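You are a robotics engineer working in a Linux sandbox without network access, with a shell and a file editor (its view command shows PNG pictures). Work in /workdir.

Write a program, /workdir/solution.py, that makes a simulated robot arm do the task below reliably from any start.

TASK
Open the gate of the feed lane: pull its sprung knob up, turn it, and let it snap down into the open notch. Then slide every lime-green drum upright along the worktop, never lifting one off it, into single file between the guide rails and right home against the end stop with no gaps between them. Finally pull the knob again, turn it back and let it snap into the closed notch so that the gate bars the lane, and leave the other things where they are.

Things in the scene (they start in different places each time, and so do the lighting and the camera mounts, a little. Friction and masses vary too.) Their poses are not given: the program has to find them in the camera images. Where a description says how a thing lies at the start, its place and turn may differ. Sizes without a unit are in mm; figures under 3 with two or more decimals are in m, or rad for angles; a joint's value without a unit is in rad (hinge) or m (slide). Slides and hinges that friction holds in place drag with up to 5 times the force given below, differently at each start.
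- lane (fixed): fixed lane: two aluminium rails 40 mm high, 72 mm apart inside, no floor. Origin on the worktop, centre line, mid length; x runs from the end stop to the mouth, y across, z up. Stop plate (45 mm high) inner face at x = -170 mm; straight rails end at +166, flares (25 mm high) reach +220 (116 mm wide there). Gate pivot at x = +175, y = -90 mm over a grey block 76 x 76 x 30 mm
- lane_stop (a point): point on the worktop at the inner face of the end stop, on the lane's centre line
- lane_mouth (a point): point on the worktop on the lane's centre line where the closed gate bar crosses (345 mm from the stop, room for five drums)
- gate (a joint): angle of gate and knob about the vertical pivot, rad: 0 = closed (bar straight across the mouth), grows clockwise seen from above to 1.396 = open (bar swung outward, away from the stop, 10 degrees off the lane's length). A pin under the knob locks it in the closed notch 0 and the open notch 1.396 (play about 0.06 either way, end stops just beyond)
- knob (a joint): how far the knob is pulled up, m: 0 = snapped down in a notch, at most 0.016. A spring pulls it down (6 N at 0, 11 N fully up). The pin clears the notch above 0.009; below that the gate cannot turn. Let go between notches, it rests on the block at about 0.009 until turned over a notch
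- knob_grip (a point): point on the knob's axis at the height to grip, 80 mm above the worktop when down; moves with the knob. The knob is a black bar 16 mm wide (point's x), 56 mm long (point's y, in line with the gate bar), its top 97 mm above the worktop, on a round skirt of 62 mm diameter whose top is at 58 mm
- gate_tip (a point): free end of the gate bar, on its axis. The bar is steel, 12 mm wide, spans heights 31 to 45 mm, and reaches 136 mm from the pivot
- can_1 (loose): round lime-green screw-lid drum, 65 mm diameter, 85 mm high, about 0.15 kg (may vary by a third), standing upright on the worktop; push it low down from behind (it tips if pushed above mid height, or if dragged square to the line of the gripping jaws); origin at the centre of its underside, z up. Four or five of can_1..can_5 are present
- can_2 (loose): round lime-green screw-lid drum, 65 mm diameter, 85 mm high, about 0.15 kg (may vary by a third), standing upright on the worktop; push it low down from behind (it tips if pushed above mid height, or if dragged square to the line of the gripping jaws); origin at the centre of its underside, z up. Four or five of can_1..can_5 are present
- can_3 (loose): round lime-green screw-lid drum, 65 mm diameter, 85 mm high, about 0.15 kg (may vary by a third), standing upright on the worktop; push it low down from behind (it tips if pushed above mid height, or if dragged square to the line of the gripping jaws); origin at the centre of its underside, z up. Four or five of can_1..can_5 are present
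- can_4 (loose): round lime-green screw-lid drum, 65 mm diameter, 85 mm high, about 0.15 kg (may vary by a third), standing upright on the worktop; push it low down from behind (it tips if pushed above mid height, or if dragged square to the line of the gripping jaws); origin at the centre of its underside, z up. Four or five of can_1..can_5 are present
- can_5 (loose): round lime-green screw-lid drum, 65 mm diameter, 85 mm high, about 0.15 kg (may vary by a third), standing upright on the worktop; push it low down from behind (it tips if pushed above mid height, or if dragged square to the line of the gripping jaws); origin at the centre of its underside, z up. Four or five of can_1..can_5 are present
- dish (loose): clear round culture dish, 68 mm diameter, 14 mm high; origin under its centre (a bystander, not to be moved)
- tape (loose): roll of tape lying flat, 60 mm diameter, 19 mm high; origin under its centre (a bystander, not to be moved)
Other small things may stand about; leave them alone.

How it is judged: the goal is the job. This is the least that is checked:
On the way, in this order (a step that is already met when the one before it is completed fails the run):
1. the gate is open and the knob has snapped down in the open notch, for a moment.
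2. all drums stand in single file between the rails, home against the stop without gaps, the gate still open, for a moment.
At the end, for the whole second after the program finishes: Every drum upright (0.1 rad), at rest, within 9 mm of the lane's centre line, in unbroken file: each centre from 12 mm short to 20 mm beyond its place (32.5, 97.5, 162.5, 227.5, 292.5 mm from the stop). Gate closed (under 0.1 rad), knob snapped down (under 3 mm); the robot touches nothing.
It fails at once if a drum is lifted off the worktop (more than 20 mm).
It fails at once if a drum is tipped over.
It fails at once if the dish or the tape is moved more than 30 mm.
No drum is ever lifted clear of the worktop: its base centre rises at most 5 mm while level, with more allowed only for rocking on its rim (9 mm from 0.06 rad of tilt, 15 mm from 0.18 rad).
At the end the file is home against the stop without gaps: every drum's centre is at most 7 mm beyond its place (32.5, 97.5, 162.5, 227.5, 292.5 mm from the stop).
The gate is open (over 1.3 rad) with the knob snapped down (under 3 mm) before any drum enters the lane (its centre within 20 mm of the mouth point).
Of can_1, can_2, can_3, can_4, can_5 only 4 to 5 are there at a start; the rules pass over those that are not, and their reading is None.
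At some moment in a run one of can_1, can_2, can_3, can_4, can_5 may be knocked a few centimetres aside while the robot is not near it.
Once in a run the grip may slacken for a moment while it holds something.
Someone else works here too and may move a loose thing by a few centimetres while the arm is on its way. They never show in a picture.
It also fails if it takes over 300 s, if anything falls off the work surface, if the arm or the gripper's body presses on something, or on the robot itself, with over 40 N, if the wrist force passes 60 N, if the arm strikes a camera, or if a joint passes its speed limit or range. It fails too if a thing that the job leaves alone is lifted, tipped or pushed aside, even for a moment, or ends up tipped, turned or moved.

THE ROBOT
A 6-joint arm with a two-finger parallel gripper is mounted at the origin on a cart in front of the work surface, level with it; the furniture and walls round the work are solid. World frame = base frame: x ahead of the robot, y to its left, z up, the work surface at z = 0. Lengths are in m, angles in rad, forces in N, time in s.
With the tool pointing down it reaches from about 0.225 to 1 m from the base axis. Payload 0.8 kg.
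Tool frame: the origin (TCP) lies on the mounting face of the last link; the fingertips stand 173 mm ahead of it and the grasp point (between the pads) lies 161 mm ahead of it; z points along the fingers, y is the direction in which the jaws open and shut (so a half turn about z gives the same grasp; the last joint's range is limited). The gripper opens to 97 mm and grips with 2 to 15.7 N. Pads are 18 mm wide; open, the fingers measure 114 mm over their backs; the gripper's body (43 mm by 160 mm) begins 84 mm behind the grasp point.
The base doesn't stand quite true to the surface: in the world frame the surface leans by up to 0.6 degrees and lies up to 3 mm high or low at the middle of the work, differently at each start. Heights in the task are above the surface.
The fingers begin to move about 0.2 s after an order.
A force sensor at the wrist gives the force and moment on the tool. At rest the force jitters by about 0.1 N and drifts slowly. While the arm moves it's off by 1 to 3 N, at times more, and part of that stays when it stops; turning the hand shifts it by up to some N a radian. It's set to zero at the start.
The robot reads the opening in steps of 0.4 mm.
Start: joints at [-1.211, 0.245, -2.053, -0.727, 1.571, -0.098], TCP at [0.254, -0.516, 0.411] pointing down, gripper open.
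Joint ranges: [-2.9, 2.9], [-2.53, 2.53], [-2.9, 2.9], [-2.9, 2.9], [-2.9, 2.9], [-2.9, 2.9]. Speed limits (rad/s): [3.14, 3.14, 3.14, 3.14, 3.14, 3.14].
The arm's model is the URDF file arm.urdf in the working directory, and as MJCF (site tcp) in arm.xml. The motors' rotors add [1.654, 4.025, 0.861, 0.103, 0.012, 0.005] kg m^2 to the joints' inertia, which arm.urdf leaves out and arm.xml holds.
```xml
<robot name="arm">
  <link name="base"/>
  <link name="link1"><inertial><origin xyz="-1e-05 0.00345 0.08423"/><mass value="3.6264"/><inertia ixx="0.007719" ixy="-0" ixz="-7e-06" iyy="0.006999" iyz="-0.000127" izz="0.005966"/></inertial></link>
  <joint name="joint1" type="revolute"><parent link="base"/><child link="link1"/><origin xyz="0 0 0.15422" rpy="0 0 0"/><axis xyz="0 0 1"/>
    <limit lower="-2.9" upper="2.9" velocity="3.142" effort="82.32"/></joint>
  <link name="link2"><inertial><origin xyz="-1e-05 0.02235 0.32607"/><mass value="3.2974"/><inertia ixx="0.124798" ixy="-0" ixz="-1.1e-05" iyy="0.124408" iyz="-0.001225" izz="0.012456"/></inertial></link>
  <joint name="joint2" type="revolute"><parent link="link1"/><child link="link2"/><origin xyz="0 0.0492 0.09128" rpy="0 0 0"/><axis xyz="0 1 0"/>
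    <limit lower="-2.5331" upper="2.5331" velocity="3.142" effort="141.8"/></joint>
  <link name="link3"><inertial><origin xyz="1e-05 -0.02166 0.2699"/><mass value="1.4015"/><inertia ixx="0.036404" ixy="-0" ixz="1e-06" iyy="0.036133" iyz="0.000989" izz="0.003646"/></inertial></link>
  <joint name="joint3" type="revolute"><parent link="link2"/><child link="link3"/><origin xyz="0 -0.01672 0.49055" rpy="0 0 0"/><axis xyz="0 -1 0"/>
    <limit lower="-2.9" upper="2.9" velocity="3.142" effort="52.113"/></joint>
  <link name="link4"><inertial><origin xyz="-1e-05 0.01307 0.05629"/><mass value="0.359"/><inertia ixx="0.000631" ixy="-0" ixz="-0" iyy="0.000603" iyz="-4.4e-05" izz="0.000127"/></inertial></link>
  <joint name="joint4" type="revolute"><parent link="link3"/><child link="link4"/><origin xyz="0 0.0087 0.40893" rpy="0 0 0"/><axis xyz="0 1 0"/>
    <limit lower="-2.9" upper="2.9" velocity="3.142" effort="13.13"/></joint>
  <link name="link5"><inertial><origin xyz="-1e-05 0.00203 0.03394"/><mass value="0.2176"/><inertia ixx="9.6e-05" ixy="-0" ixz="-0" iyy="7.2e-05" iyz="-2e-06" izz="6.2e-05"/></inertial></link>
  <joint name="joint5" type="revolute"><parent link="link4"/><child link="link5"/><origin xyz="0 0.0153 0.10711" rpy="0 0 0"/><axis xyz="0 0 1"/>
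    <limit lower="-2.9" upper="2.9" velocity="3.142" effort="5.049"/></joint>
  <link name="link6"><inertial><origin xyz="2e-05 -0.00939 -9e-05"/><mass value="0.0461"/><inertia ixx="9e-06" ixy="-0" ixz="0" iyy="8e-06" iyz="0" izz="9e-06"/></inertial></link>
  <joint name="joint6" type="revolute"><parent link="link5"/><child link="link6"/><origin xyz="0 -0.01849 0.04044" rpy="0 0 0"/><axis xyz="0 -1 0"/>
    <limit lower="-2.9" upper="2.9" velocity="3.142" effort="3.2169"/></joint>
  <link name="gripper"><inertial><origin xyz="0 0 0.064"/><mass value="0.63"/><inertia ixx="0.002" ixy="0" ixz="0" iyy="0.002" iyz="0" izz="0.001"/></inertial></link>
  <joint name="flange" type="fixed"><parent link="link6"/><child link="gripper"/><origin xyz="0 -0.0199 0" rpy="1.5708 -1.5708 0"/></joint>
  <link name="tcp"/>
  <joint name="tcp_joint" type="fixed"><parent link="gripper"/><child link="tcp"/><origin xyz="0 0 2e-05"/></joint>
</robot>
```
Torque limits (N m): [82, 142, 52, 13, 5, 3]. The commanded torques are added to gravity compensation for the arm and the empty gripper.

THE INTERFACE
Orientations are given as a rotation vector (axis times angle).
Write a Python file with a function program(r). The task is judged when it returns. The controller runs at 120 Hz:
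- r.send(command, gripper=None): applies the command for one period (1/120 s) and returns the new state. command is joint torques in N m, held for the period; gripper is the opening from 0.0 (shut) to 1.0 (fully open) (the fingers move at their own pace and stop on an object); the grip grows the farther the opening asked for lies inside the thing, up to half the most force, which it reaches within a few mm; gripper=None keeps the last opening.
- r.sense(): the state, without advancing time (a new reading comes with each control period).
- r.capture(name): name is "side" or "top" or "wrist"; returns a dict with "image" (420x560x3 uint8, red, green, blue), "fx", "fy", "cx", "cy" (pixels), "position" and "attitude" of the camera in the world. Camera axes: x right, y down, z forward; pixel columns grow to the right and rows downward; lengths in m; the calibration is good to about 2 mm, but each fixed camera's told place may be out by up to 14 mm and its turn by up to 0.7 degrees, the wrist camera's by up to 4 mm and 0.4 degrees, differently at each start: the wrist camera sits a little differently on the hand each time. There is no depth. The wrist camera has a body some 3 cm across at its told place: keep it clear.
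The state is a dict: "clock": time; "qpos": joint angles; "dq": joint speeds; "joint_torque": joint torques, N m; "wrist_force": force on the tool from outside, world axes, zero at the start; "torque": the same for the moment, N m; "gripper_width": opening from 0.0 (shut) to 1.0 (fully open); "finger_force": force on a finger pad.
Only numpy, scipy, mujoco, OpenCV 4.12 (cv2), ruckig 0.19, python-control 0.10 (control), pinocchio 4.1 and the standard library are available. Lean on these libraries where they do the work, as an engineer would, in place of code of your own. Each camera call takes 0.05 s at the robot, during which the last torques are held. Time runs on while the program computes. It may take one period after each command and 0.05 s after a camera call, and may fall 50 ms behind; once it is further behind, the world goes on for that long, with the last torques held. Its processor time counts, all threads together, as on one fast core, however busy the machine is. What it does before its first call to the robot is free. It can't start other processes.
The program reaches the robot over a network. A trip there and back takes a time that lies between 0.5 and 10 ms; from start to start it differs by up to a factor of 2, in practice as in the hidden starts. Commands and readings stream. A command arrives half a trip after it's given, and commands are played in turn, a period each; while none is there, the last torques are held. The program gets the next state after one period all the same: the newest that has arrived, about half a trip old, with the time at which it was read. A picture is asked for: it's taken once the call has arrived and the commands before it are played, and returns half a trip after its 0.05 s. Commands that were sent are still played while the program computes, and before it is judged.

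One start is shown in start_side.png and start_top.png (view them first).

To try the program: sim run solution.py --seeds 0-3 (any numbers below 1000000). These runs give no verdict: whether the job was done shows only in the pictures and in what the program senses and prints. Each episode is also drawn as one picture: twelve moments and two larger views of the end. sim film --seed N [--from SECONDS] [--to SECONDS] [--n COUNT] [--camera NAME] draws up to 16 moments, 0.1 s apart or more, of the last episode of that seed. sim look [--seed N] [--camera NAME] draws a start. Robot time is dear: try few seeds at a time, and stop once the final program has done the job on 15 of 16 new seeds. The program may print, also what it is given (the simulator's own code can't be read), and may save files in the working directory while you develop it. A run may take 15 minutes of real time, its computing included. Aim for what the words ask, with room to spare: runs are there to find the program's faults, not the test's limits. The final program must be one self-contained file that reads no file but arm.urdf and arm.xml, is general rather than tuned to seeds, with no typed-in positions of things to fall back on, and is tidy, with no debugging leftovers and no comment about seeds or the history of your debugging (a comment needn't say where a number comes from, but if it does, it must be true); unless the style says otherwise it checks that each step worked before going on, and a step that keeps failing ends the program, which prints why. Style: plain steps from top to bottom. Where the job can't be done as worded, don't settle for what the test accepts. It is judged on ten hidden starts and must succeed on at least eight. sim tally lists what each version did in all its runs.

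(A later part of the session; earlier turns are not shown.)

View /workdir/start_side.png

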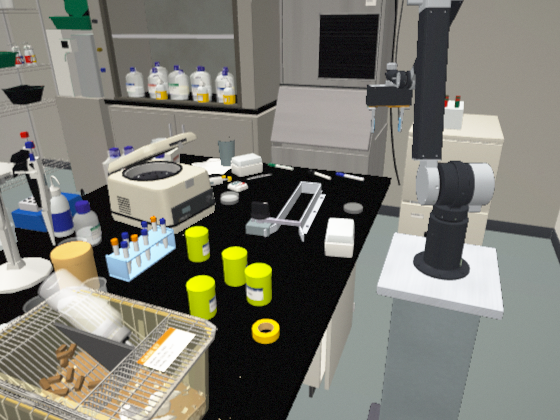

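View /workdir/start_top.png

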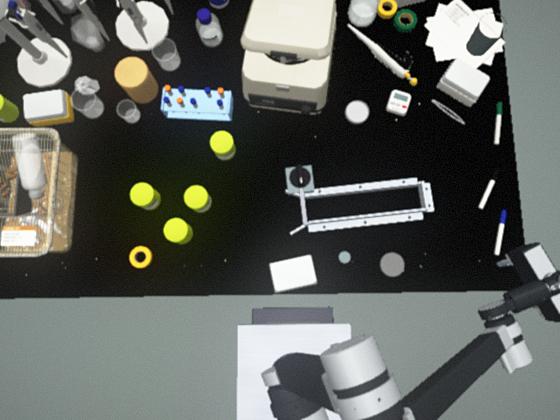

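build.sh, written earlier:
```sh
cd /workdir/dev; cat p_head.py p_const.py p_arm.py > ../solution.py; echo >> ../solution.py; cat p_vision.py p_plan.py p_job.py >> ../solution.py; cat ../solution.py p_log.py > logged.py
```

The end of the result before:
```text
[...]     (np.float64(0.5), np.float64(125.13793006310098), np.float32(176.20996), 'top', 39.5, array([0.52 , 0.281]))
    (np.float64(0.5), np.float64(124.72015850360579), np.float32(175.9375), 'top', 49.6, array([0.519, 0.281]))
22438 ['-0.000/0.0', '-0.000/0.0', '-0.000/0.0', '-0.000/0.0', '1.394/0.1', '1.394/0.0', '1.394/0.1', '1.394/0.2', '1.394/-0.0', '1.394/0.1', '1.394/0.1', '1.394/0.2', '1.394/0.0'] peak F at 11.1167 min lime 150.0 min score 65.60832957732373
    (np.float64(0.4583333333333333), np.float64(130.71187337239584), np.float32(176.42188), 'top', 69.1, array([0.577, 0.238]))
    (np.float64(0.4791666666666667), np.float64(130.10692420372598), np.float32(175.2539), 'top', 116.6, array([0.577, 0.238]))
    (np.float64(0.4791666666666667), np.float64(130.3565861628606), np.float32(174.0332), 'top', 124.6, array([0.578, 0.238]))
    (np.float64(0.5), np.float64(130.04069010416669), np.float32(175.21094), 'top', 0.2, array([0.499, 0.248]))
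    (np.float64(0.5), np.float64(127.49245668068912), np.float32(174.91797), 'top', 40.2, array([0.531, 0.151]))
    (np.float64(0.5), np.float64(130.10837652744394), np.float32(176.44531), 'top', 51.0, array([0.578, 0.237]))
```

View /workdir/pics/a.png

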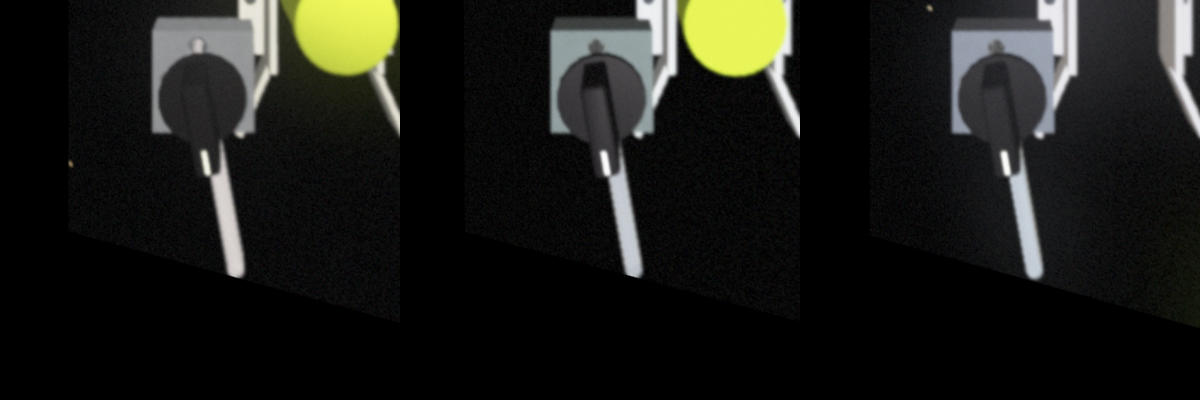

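```bash
cd /workdir && PYTHONPATH=dev python - <<'EOF'
from ed import ed
ed('vision',"    for label in range(1, count):","    for label in sorted(range(1, count), key=lambda label: -thin[labels == label].sum()):",
"        drums.append(centre)","""        on_rim = (np.abs(np.linalg.norm(rim - centre, axis=1) - DRUM_RADIUS) < 0.0025) & (fall > 10)
        if on_rim.mean() > 0.33:
            drums.append(centre)""")
s=open('dev/p_job.py').read()
a=s.index("    def push_home"); b=s.index("def in_lane")
s=s[:a]+'''    def push_home(self, last, count, force):
        """With shut fingers, push the file's last drum on until it takes more than the force."""
        arm = self.arm
        behind = DRUM_RADIUS + SHUT_HALF_WIDTH

        def pushing(x, z=SLIDE_Z):
            return self.at((x + behind, last[1] if x > RAIL_END_X else 0), z, tip=-PUSH_TIP)

        self.jaws(0, wait=False)
        arm.move(pushing(last[0] + 0.012, HOP_Z))
        self.jaws(0)
        if not self.lower(SLIDE_Z):
            return self.say("there is no room behind the drum")
        arm.wait(0.15)
        jammed, arrived = self.feels_sideways(force + 3), self.feels_sideways(force)
        home = place_in_file(count - 1)
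        if arm.move(pushing(min(last[0], home + 0.006)), 0.09, stop=jammed):
            arm.move(pushing(home - 0.014), 0.012, stop=arrived)
        arm.move(pushing(self.lane.to_lane(arm.pose[:2])[0] - behind + 0.008), 0.05)

    def close_up_file(self):
        """Push a file with gaps in it home."""
        file = self.file()
        self.travel(self.at(file[-1], CLEAR_Z), 0)
        self.push_home(file[-1], len(file), HOME_FORCE + 0.8 * len(file))

    # ---- the steps, each tried until the cameras show that it has worked

    def survey(self):
        """Find everything: by the top camera, by touch, then closely by the wrist camera."""
        self.first_look()
        self.level_frame([self.touch_worktop(wish) for wish in [(0.05, 0.13), (0.5, 0.15), (0.4, -0.1)]])
        self.measure_lane()
        self.calibrate_top_camera()
        self.take_stock()

    def open_gate(self):
        """Open the gate. A drum that stands in its way is slid aside first."""
        for _ in range(8):
            if self.in_gates_way():
                self.park_drum()
            else:
                self.turn_knob(GATE_OPEN)
            self.take_stock()
            if self.gate_is(GATE_OPEN):
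                return self.say(f"gate open: {self.gate:.3f} rad, knob at {1000 * self.knob_lift:.1f} mm")
        raise Failure("the gate would not open")

    def fill_lane(self):
        """Slide the drums in one by one, each right home before the next."""
        for _ in range(len(self.drums) + 5):
            if not self.file_is_home():
                self.close_up_file()
            elif len(self.file()) < len(self.drums):
                self.feed_drum()
            self.take_stock()
            self.say("file, mm from the stop: " + " ".join(f"{1000 * (x - STOP_X):.1f}" for x, _ in self.file()))
            if self.file_is_home() and len(self.file()) == len(self.drums):
                return
        raise Failure("the drums would not all go home")

    def shut_gate(self):
        for _ in range(4):
            self.turn_knob(GATE_CLOSED)
            self.take_stock()
            if self.gate_is(GATE_CLOSED):
                return self.say(f"gate shut: {self.gate:.3f} rad, knob at {1000 * self.knob_lift:.1f} mm")
        raise Failure("the gate would not shut")


'''+s[b:]
s=s[:s.index("def program")]+'''def program(r):
    job = Job(r)
    try:
        job.survey()
        job.open_gate()
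        job.fill_lane()
        job.shut_gate()
        if not job.file_is_home():
            job.say("the file was knocked apart while the gate was being shut")
            job.open_gate()
            job.fill_lane()
            job.shut_gate()
        if not job.file_is_home():
            raise Failure("the file does not stay home")
        job.say("done")
    except Failure as why:
        job.say(f"stopped: {why}")
    job.arm.rest()
'''
open('dev/p_job.py','w').write(s)
ed('job','''    def to_height(''','''    def feels_sideways(self, limit):
        """The same for a force across the fingertips, told from the moment, which is steadier."""
        before = self.arm.wrench[3:5].copy()
        return lambda: np.linalg.norm(self.arm.wrench[3:5] - before) > limit * FINGER_REACH

    def to_height(''',
"self.push_home((RELEASE_X, 0), count)","self.push_home((RELEASE_X, 0), count, HOME_FORCE)",
"""        before = arm.wrench[:3].copy()

        def snagged():
            return np.linalg.norm(arm.wrench[:2] - before[:2]) > 12 or""","""        press = arm.wrench[2] + DRUM_PRESS
        dragging = self.feels_sideways(9)

        def snagged():
            return dragging() or""","before[2] + DRUM_PRESS","press",
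"        return all(-0.010 < drum[0] - place_in_file(n) < 0.004 for n, drum in enumerate(self.file()))",
"""        along = np.array([drum[0] for drum in self.file()])
        gaps = np.diff(along, prepend=STOP_X - DRUM_RADIUS) - 2 * DRUM_RADIUS
        return all(gaps < 0.002) and all(np.cumsum(gaps) < 0.003)""",
"abs(self.knob_lift) < 0.003","self.knob_lift < 0.003",
"""        return [i for i, drum in enumerate(self.drums) if self.chart.in_swing(drum)
                or behind_gate(drum) and plan_slide(self.chart, GATE_OPEN, drum, [], park=False)[0] > 1.5]""",
"""        def shut_in(drum):
            return behind_gate(drum) and plan_slide(self.chart, GATE_OPEN, drum, [], park=False)[0] > 1.5

        return [i for i, drum in enumerate(self.drums)
                if not in_lane(drum) and (self.chart.in_swing(drum) or shut_in(drum))]""",
"self.to_height(-0.012, 0.012, stop=self.feels((0, 0, 1), 4))","self.to_height(-0.012, 0.007, stop=self.feels((0, 0, 1), 3))",
"self.lower(0.012)","self.lower(0.010)",
"spots) > 0.05)","spots) > 0.06)","DRUM_RADIUS + 0.025:","DRUM_RADIUS + 0.04:",
"""            seen.append(int(np.argmin(np.linalg.norm(np.array(self.drums) - drum, axis=1))))
            self.drums[seen[-1]] = drum
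""","""            index = int(np.argmin(np.linalg.norm(np.array(self.drums) - drum, axis=1)))
            if index not in seen:
                seen.append(index)
                self.drums[index] = drum
""",
"""        self.lane, self.corrections["wrist"] = fit_lane(views, self.lane)
        return views
""","""        self.lane, self.corrections["wrist"] = fit_lane(views, self.lane)
""")
ed('const',"SHUT_HALF","HOME_FORCE = 1.8      # N: enough to feel the stop, too little to tilt a drum over it\nSHUT_HALF")
EOF
sh dev/build.sh
sed -i 's/"        drums.append(centre)","        drums.append(centre); ST.append((np.mean((np.abs(np.linalg.norm(rim-centre,axis=1)-DRUM_RADIUS)<.0015)&(fall>15))/"        if on_rim.mean() >","        ST.append((on_rim.mean()/; s/centre.round(3)))")/centre.round(3)))\\n        if on_rim.mean() >")/' dev/t_lid.py; python dev/t_lid.py 23648 21167 22438
cat > dev/t_mc.py <<'EOF'
import pickle,time,sys,os
exec(open('solution.py').read())
class A: bench_rotation=np.eye(3); bench_origin=np.zeros(3)
log,pics=pickle.load(open('dev/p1.pkl','rb')); ref=pics[0]
sift=cv2.SIFT_create(); kr,dr=sift.detectAndCompute(ref['image'],None)
rng=np.random.default_rng(int(sys.argv[1])); bad=0;N=0
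for s in range(1+int(sys.argv[1]),61,4):
    im=cv2.imread(f'pics/look_{s}.png')[:,:,::-1].copy()
    k,d=sift.detectAndCompute(im,None); ms=[a for a,b in cv2.BFMatcher().knnMatch(d,dr,k=2) if a.distance<.8*b.distance]
    H,_=cv2.findHomography(np.float32([k[m.queryIdx].pt for m in ms]),np.float32([kr[m.trainIdx].pt for m in ms]),cv2.RANSAC,2.)
    v=View(dict(ref,image=cv2.warpPerspective(im,H,(560,420),flags=cv2.INTER_CUBIC)),A,np.zeros(6))
    lane=match_lane(v,np.array([.55,0]),.4,np.radians(np.arange(0,360,3))); lane=match_lane(v,lane.origin,.02,lane.yaw+np.radians(np.arange(-3,3,.5)))
    ds=find_drums(v); ch=Chart(v,lane,ds); D0=[lane.to_lane(d) for d in ds]
    if len(ds) not in (4,5): print('COUNT',s,len(ds))
    def knock(D,gate):
        i=rng.integers(len(D)); u=bar_direction(rng.uniform(0,7)); low=ch.low_distance(gate,D[:i]+D[i+1:])
        for _ in range(40):
            if ch.read(low,D[i]+.001*u)<.0325: break
            D[i]=D[i]+.001*u
    for rep in range(4):
      D=list(D0); knock(D,0.); gate=0.; n=0; N+=1; tot=0
      while D:
        sw=[i for i,d in enumerate(D) if ch.in_swing(d) or behind_gate(d) and plan_slide(ch,GATE_OPEN,d,[],False)[0]>1.5] if gate==0 else []
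        if not sw and gate==0: gate=GATE_OPEN; knock(D,gate)
        for i in sorted(sw or range(len(D)),key=lambda i:np.linalg.norm(D[i]-(.3,0))):
            c,w=plan_slide(ch,gate,D[i],D[:i]+D[i+1:],bool(sw))
            if w is not None: break
        n+=1
        if w is None or n>9: print('STUCK',s,gate,sw,np.round(D,3).tolist(),[lane.to_bench(d).round(2).tolist() for d in D]); bad+=1; break
        if sw: D[i]=w[-1,:2]
        else: D.pop(i)
print(bad,'of',N)
EOF
for k in 0 1 2 3; do OMP_NUM_THREADS=1 python dev/t_mc.py $k & done; wait
```

```text
23648 ['-0.005/-0.1', '-0.005/-0.1', '-0.005/-0.1', '1.385/-0.2', '1.385/-0.4', '1.386/-0.3', '1.385/-0.4', '1.385/-0.4', '1.385/-0.3', '0.002/-0.1'] peak F at 10.9 min lime 141.79688 min score 45.739401792868584
    (np.float64(0.2708333333333333), np.float64(45.739401792868584), np.float32(153.98438), 'wrist', 13.1, array([0.541, 0.371]))
    (np.float64(0.4375), np.float64(84.40630634014425), np.float32(175.09766), 'top', 29.4, array([0.421, 0.324]))
    (np.float64(0.4375), np.float64(83.964840619992), np.float32(176.27344), 'top', 29.9, array([0.421, 0.324]))
    (np.float64(0.4375), np.float64(84.30660932491989), np.float32(175.65625), 'top', 62.0, array([0.421, 0.323]))
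    (np.float64(0.4375), np.float64(83.59278595753207), np.float32(174.40234), 'top', 100.5, array([0.421, 0.324]))
    (np.float64(0.4583333333333333), np.float64(83.95400453225162), np.float32(174.0), 'top', 81.7, array([0.421, 0.324]))
21167 ['0.000/0.0', '0.000/0.0', '0.001/0.0', '0.001/0.1', '0.001/-0.1', '1.398/-0.0', '1.398/0.1', '1.398/0.1', '1.398/0.1', '1.398/0.1', '1.398/0.1', '0.000/0.1'] peak F at 5.35 min lime 155.29395 min score 75.1706292568109
    (np.float64(0.7291666666666666), np.float64(130.73380533854169), np.float32(173.60156), 'top', 49.6, array([0.452, 0.097]))
    (np.float64(0.75), np.float64(125.86525941506412), np.float32(175.42676), 'top', 0.2, array([0.617, 0.292]))
    (np.float64(0.75), np.float64(75.1706292568109), np.float32(155.84863), 'wrist', 26.5, array([0.511, 0.101]))
    (np.float64(0.75), np.float64(130.2722887870593), np.float32(174.51367), 'top', 39.5, array([0.452, 0.097]))
    (np.float64(0.75), np.float64(130.79488118489584), np.float32(173.33594), 'top', 60.5, array([0.452, 0.097]))
    (np.float64(0.7708333333333334), np.float64(128.43966283553686), np.float32(174.875), 'top', 0.2, array([0.612, 0.162]))
22438 ['-0.000/0.0', '-0.000/0.0', '-0.000/0.0', '-0.000/0.0', '1.394/0.1', '1.394/0.0', '1.394/0.1', '1.394/0.2', '1.394/-0.0', '1.394/0.1', '1.394/0.1', '1.394/0.2', '1.394/0.0'] peak F at 11.1167 min lime 150.0 min score 65.60832957732373
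    (np.float64(0.7083333333333334), np.float64(137.07727050781253), np.float32(176.82031), 'top', 40.2, array([0.422, 0.106]))
    (np.float64(0.7083333333333334), np.float64(136.95551945612982), np.float32(177.17188), 'top', 84.9, array([0.422, 0.106]))
    (np.float64(0.7083333333333334), np.float64(137.55357634715548), np.float32(175.84375), 'top', 100.8, array([0.422, 0.106]))
    (np.float64(0.7083333333333334), np.float64(136.4629062750401), np.float32(175.34375), 'top', 116.6, array([0.422, 0.106]))
    (np.float64(0.7083333333333334), np.float64(136.56907301682693), np.float32(176.59375), 'top', 124.6, array([0.422, 0.106]))
    (np.float64(0.7291666666666666), np.float64(136.9952142177484), np.float32(177.10938), 'top', 0.2, array([0.422, 0.106]))
0 of 60
STUCK 11 1.396 [] [[0.43, -0.249]] [[0.76, 0.14]]
STUCK 23 1.396 [] [[0.604, 0.304]] [[0.32, 0.34]]
2 of 60
0 of 60
STUCK 32 1.396 [] [[0.447, -0.097]] [[0.73, 0.24]]
STUCK 44 0.0 [2] [[0.286, 0.076], [0.397, 0.036], [0.262, -0.228], [0.492, -0.095]] [[0.42, 0.17], [0.44, 0.29], [0.72, 0.2], [0.56, 0.4]]
STUCK 48 1.396 [] [[0.313, -0.257]] [[0.74, 0.15]]
3 of 60
```

```bash
cd /workdir && PYTHONPATH=dev python - <<'EOF'
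from ed import ed
ed('vision',"on_rim.mean() > 0.33","on_rim.mean() > 0.3")
ed('plan',"places, yaw), 0.006, 0.035)","places, yaw), 0.003, 0.035)")
EOF
sh dev/build.sh; time sim run dev/logged.py --seeds 41,11,50,18
```

```text
seed 41: ran (151.57 s, 3.32 s of it while the program computed)
  peaks (forces smoothed over 0.04 s; joint_speed as a share of its limit): {'wrist_N': 13.23, 'joint_speed': 0.6}; upsets: ['can_1 was moved 15 mm at 2.0 s']
  printed:
       0.2 s  found the lane and 5 drums
      18.0 s  worktop leans by 1.9, -9.4 mrad
      41.3 s  gate open: 1.378 rad, knob at 0.0 mm
      61.3 s  file, mm from the stop: 31.3
      82.7 s  file, mm from the stop: 31.1 96.0
     102.4 s  file, mm from the stop: 30.6 95.3 159.3
     121.6 s  file, mm from the stop: 30.4 95.1 158.5 222.2
     123.9 s  the drum is not where it was
     126.3 s  file, mm from the stop: 30.4 95.1 158.5 222.2
     128.7 s  the drum is not where it was
     131.1 s  file, mm from the stop: 30.4 95.1 158.5 222.2
     133.4 s  the drum is not where it was
     135.8 s  file, mm from the stop: 30.4 95.1 158.5 222.2
     138.1 s  the drum is not where it was
     140.6 s  file, mm from the stop: 30.4 95.1 158.5 222.2
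     142.9 s  the drum is not where it was
     145.3 s  file, mm from the stop: 30.4 95.1 158.5 222.2
     147.6 s  the drum is not where it was
     150.1 s  file, mm from the stop: 30.4 95.1 158.5 222.2
     150.1 s  stopped: the drums would not all go home
    corr {'top': [0.9, -3.3, 0.4, 5.4, 3.9, -2.6], 'wrist': [0.5, 3.4, 1.5, 4.8, -3.3, -0.2]} fric [ 5.45 11.27  3.8   0.94  0.37  0.25]
    log 21077
seed 11: ran (167.47 s, 3.12 s of it while the program computed)
  peaks (forces smoothed over 0.04 s; joint_speed as a share of its limit): {'wrist_N': 14.78, 'joint_speed': 0.59}; upsets: ['can_4 knocked at 25.6 s']
  printed:
       0.2 s  found the lane and 5 drums
      20.0 s  worktop leans by 3.8, -3.3 mrad
      44.0 s  gate open: 1.325 rad, knob at 0.2 mm
      64.8 s  file, mm from the stop: 31.4
      86.6 s  file, mm from the stop: 31.3 95.9
     109.1 s  file, mm from the stop: 31.2 95.5 160.5
     131.3 s  file, mm from the stop: 30.9 95.0 159.7 222.3
     156.5 s  file, mm from the stop: 30.5 94.7 159.4 221.6 285.8
     165.9 s  gate shut: 0.039 rad, knob at -0.0 mm
     165.9 s  done
    corr {'top': [0.5, -7.1, -2.1, 6.8, -0.3, 0.3], 'wrist': [-0.3, -1.2, -4.1, 0.1, -5.8, -1.1]} fric [ 5.41 11.32  3.78  0.87  0.34  0.25]
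    log 20578
seed 50: ran (164.45 s, 3.03 s of it while the program computed)
  peaks (forces smoothed over 0.04 s; joint_speed as a share of its limit): {'wrist_N': 14.18, 'joint_speed': 0.59}; upsets: ['grip slack at 37.6 s']
  printed:
       0.2 s  found the lane and 5 drums
      18.2 s  worktop leans by -6.5, 5.3 mrad
      39.7 s  slid a drum out of the gate's swing
      53.2 s  gate open: 1.360 rad, knob at 0.1 mm
      73.5 s  file, mm from the stop: 31.6
      94.1 s  file, mm from the stop: 31.3 95.8
     113.3 s  file, mm from the stop: 31.3 95.5 159.2
     134.0 s  file, mm from the stop: 30.9 94.9 158.1 222.3
     153.4 s  file, mm from the stop: 30.5 94.6 157.6 221.5 285.3
     162.9 s  gate shut: 0.029 rad, knob at 0.0 mm
     162.9 s  done
    corr {'top': [-3.1, -5.1, -2.0, 6.1, -4.5, 1.9], 'wrist': [-2.4, 1.6, -1.1, -0.2, 3.9, -3.2]} fric [ 5.29 11.36  3.85  0.91  0.43  0.25]
    log 24259
seed 18: ran (163.3 s, 2.67 s of it while the program computed)
  peaks (forces smoothed over 0.04 s; joint_speed as a share of its limit): {'wrist_N': 13.84, 'joint_speed': 0.6}; upsets: ['can_1 was moved 35 mm at 7.7 s', 'can_3 knocked at 8.6 s', 'grip slack at 36.3 s']
  printed:
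       0.2 s  found the lane and 5 drums
      18.7 s  worktop leans by 8.3, 1.7 mrad
      37.1 s  the knob would not turn
      50.5 s  gate open: 1.376 rad, knob at -0.2 mm
      72.0 s  file, mm from the stop: 31.3
      91.9 s  file, mm from the stop: 31.2 96.6
     112.2 s  file, mm from the stop: 31.1 96.2 161.0
     132.1 s  file, mm from the stop: 30.0 95.2 159.7 223.9
     152.2 s  file, mm from the stop: 29.3 94.7 159.1 223.0 287.7
     161.8 s  gate shut: 0.013 rad, knob at -0.1 mm
     161.8 s  done
    corr {'top': [7.0, 3.5, -12.3, -0.4, 1.5, -2.5], 'wrist': [-0.8, -1.7, 0.3, -1.2, 0.3, -2.8]} fric [ 5.25 11.33  3.78  0.96  0.35  0.26]
    log 19979
seed 11 drawn, picture: /workdir/pics/film_9_11.png
seed 18 drawn, picture: /workdir/pics/film_9_18.png
seed 41 drawn, picture: /workdir/pics/film_9_41.png
seed 50 drawn, picture: /workdir/pics/film_9_50.png
4 run

real	4m6.050s
user	0m0.053s
sys	0m0.028s
```

```bash
cd /workdir && python dev/plot.py 20578 33 45; cp pics/a.png pics/b.png; python dev/t_lid.py 21077 20578; python - <<'EOF'
import pickle,cv2,numpy as np
L,pics,*_=pickle.load(open('dev/log_21077.pkl','rb'))
P=[p for p in pics if 121<p['t']<125]; cv2.imwrite('pics/a.png',np.hstack([p['image'][...,::-1] for p in P]))
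im=P[-1]['image']; print([ (p['name'],p['t']) for p in P]); print(im[200:310:10,272])
EOF
```

View /workdir/pics/a.png

View /workdir/pics/b.png

```text
21077 ['-0.001/-0.0', '-0.001/0.0', '0.000/-0.0', '1.378/0.0', '1.378/0.1', '1.378/-0.0', '1.378/0.0', '1.378/0.1', '1.378/0.0', '1.378/0.0', '1.378/0.1', '1.378/-0.1', '1.378/0.0', '1.378/-0.1'] peak F at 5.475 min lime 150.59375 min score 82.90772736378204
    (np.float64(0.7916666666666666), np.float64(82.90772736378204), np.float32(155.29883), 'wrist', 43.7, array([0.482, 0.112]))
    (np.float64(0.8333333333333334), np.float64(131.82240021534457), np.float32(172.99316), 'top', 41.3, array([0.434, 0.244]))
    (np.float64(0.8333333333333334), np.float64(131.8338779547276), np.float32(174.38477), 'top', 61.3, array([0.434, 0.244]))
    (np.float64(0.8333333333333334), np.float64(104.46694711538461), np.float32(156.2539), 'wrist', 140.3, array([ 0.636, -0.147]))
    (np.float64(0.8541666666666666), np.float64(94.8848094451122), np.float32(167.04883), 'top', 102.4, array([ 0.633, -0.211]))
    (np.float64(0.8541666666666666), np.float64(94.65521083733977), np.float32(169.625), 'top', 121.6, array([ 0.633, -0.211]))
20578 ['0.000/0.0', '0.000/0.1', '0.000/0.1', '1.325/0.2', '1.325/0.1', '1.325/0.0', '1.325/-0.0', '1.325/0.0', '1.325/0.1', '0.039/-0.0'] peak F at 40.875 min lime 110.64453 min score 40.70613919771635
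    (np.float64(0.4791666666666667), np.float64(72.03267102363783), np.float32(172.99219), 'top', 131.3, array([ 0.44 , -0.191]))
    (np.float64(0.4791666666666667), np.float64(40.70613919771635), np.float32(174.93652), 'top', 165.9, array([ 0.436, -0.188]))
    (np.float64(0.75), np.float64(109.39453124999999), np.float32(110.64453), 'wrist', 111.9, array([0.536, 0.431]))
    (np.float64(0.7916666666666666), np.float64(141.94001652644232), np.float32(173.7461), 'top', 32.8, array([0.418, 0.127]))
    (np.float64(0.7916666666666666), np.float64(141.477532802484), np.float32(174.1416), 'top', 33.2, array([0.418, 0.127]))
    (np.float64(0.7916666666666666), np.float64(102.22365159254807), np.float32(157.15625), 'wrist', 156.3, array([ 0.447, -0.199]))
[('wrist', 121.325), ('top', 121.5583), ('wrist', 123.8833)]
[[255 255 171]
 [255 255 168]
 [255 255 168]
 [255 255 167]
 [255 255 167]
 [255 255 165]
 [255 255 161]
 [255 255 157]
 [ 25  24  22]
 [ 29  31  28]
 [ 30  27  23]]
```

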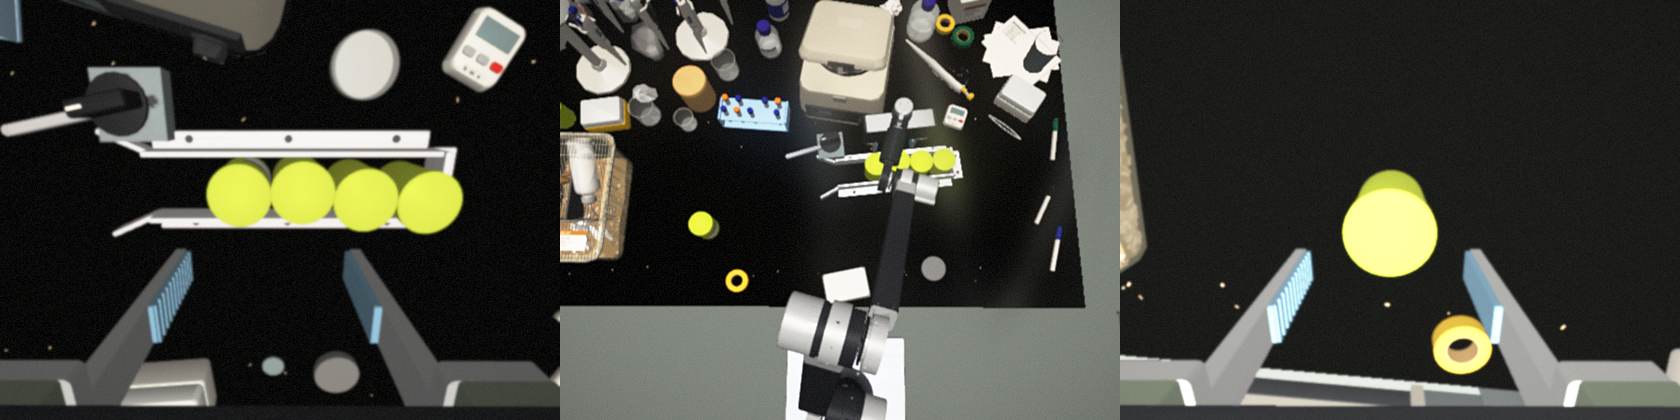

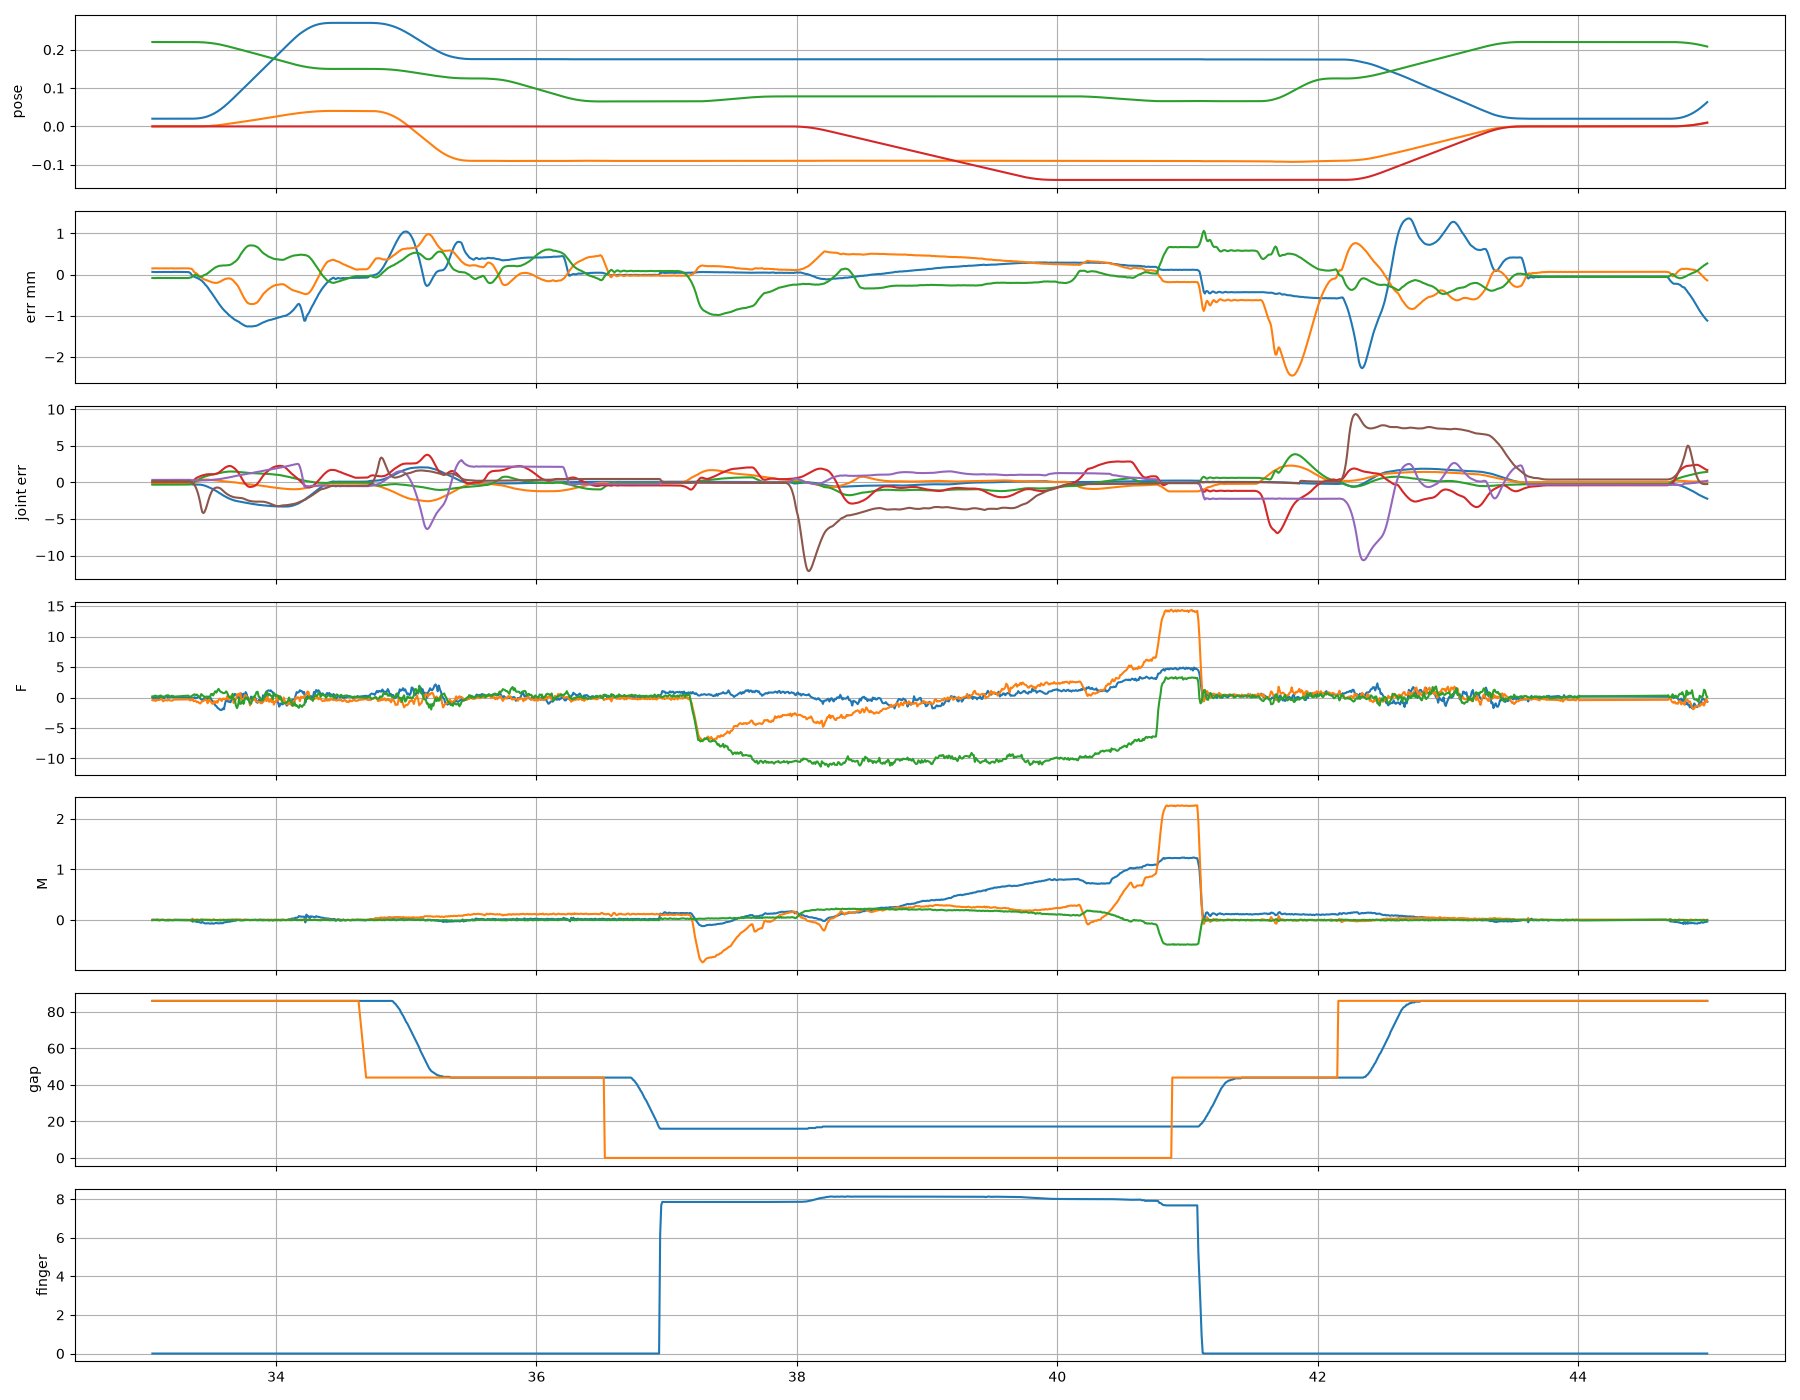

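```bash
cd /workdir && cat > dev/t_knob.py <<'EOF'
import pickle,sys,numpy as np
import matplotlib; matplotlib.use('Agg'); import matplotlib.pyplot as plt
exec(open('solution.py').read())
fig,ax=plt.subplots(2,1,figsize=(18,10))
for tag in sys.argv[1:]:
    L,pics,lane,corr,frame=pickle.load(open(f'dev/log_{tag}.pkl','rb'))
    class R:
        def sense(s): return dict(qpos=L[0,1:7])
    a=Arm(R()); K=L[(L[:,17]>.24)&(L[:,25]*97<24)]
    tw=np.array([(k[22:25]-np.cross(.173*a.hand(k[1:7])[1][:,2],k[19:22]))[2] for k in K])
    ax[0].plot(np.convolve(tw,np.ones(6)/6,'same'),label=tag); ax[1].plot(K[:,25]*97)
ax[0].legend(); ax[0].grid(); ax[1].grid(); ax[1].set_ylim(15,19); plt.tight_layout(); plt.savefig('pics/a.png')
EOF
python dev/t_knob.py 20578 24259 19979 21077 23648 21167
```

View /workdir/pics/a.png

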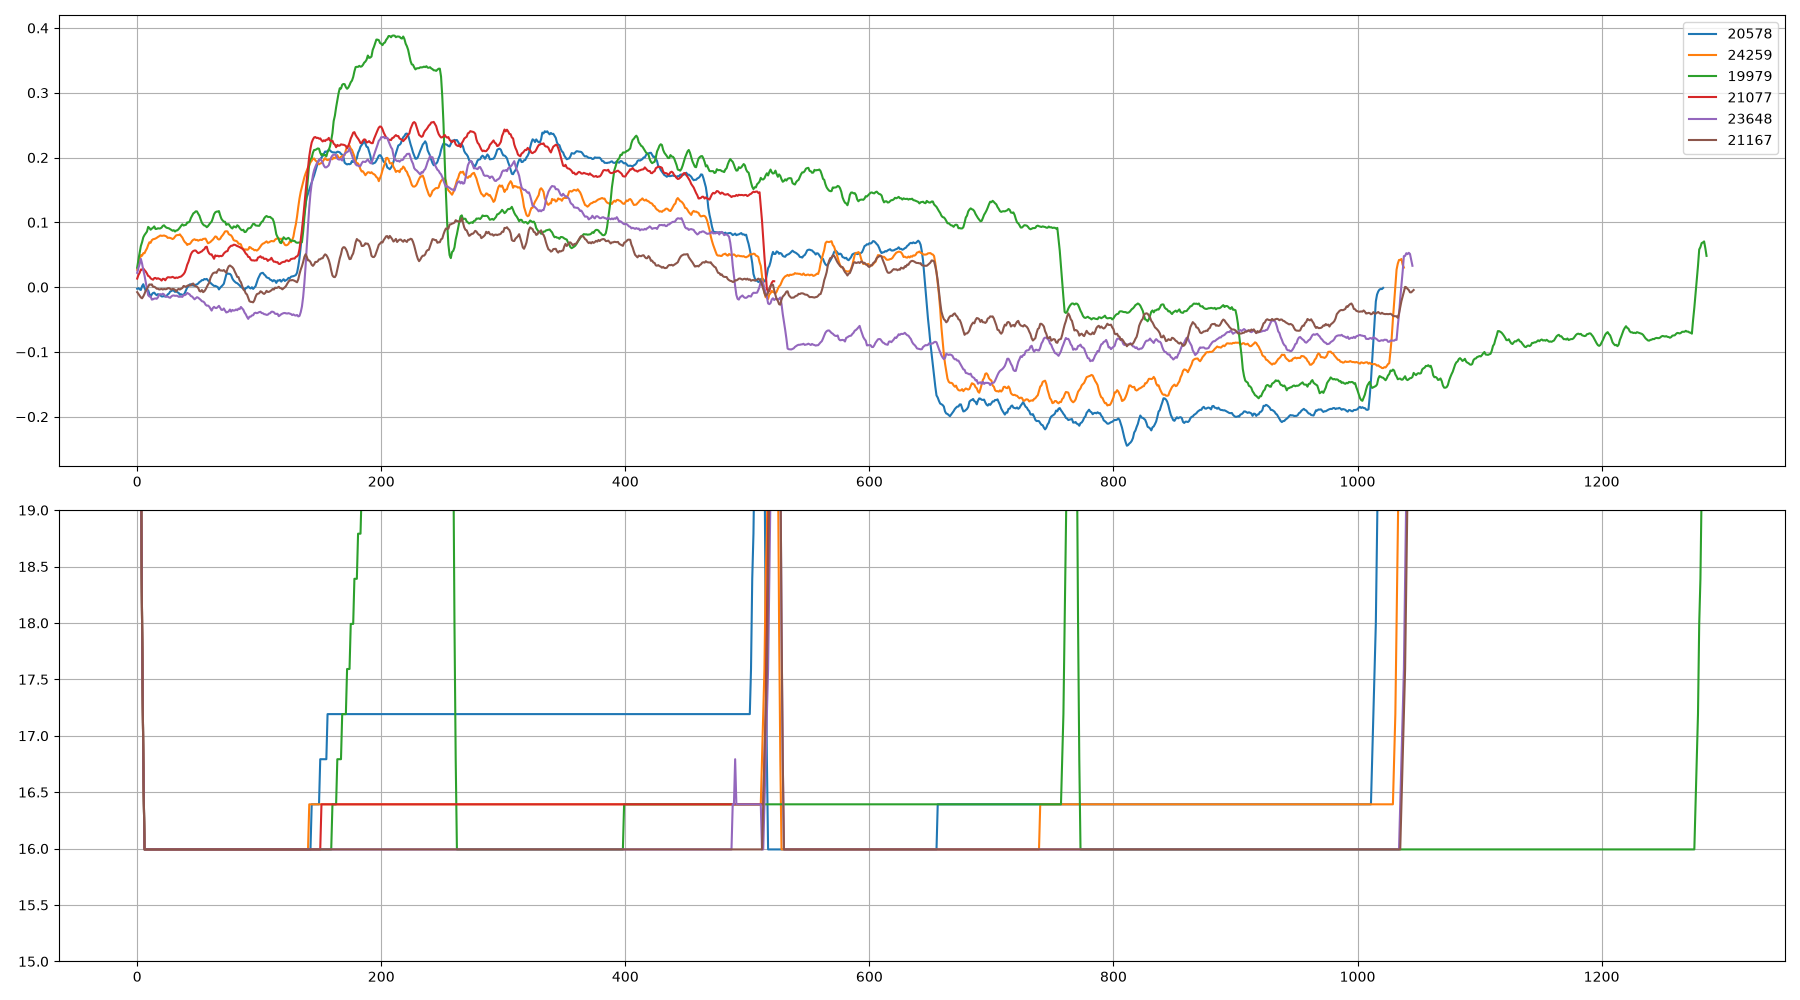

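```bash
cd /workdir && cat > dev/t_push.py <<'EOF'
import pickle,sys,numpy as np
import matplotlib; matplotlib.use('Agg'); import matplotlib.pyplot as plt
exec(open('solution.py').read())
fig,ax=plt.subplots(len(sys.argv)-1,5,figsize=(20,12),squeeze=False)
for n,tag in enumerate(sys.argv[1:]):
    L,pics,lane,corr,frame=pickle.load(open(f'dev/log_{tag}.pkl','rb')); lane=Lane(*lane)
    class R:
        def sense(s): return dict(qpos=L[0,1:7])
    a=Arm(R()); a.reframe(*frame); K=L[(L[:,18]<-.079)&(L[:,15]<.0125)]
    for i,S in enumerate(np.split(K,np.where(np.diff(K[:,0])>1)[0]+1)[:5]):
        x=np.array([lane.to_lane(a.hand(k[1:7])[0][:2])[0] for k in S])-.041-place_in_file(i); F=np.linalg.norm(S[:,22:24]-S[5:15,22:24].mean(0),axis=1)/.173
        ax[n,i].plot(1e3*x,F); ax[n,i].set_xlim(-15,25); ax[n,i].set_ylim(0,4); ax[n,i].grid()
plt.tight_layout(); plt.savefig('pics/a.png')
EOF
python dev/t_push.py 20578 24259 19979 21077
```

View /workdir/pics/a.png

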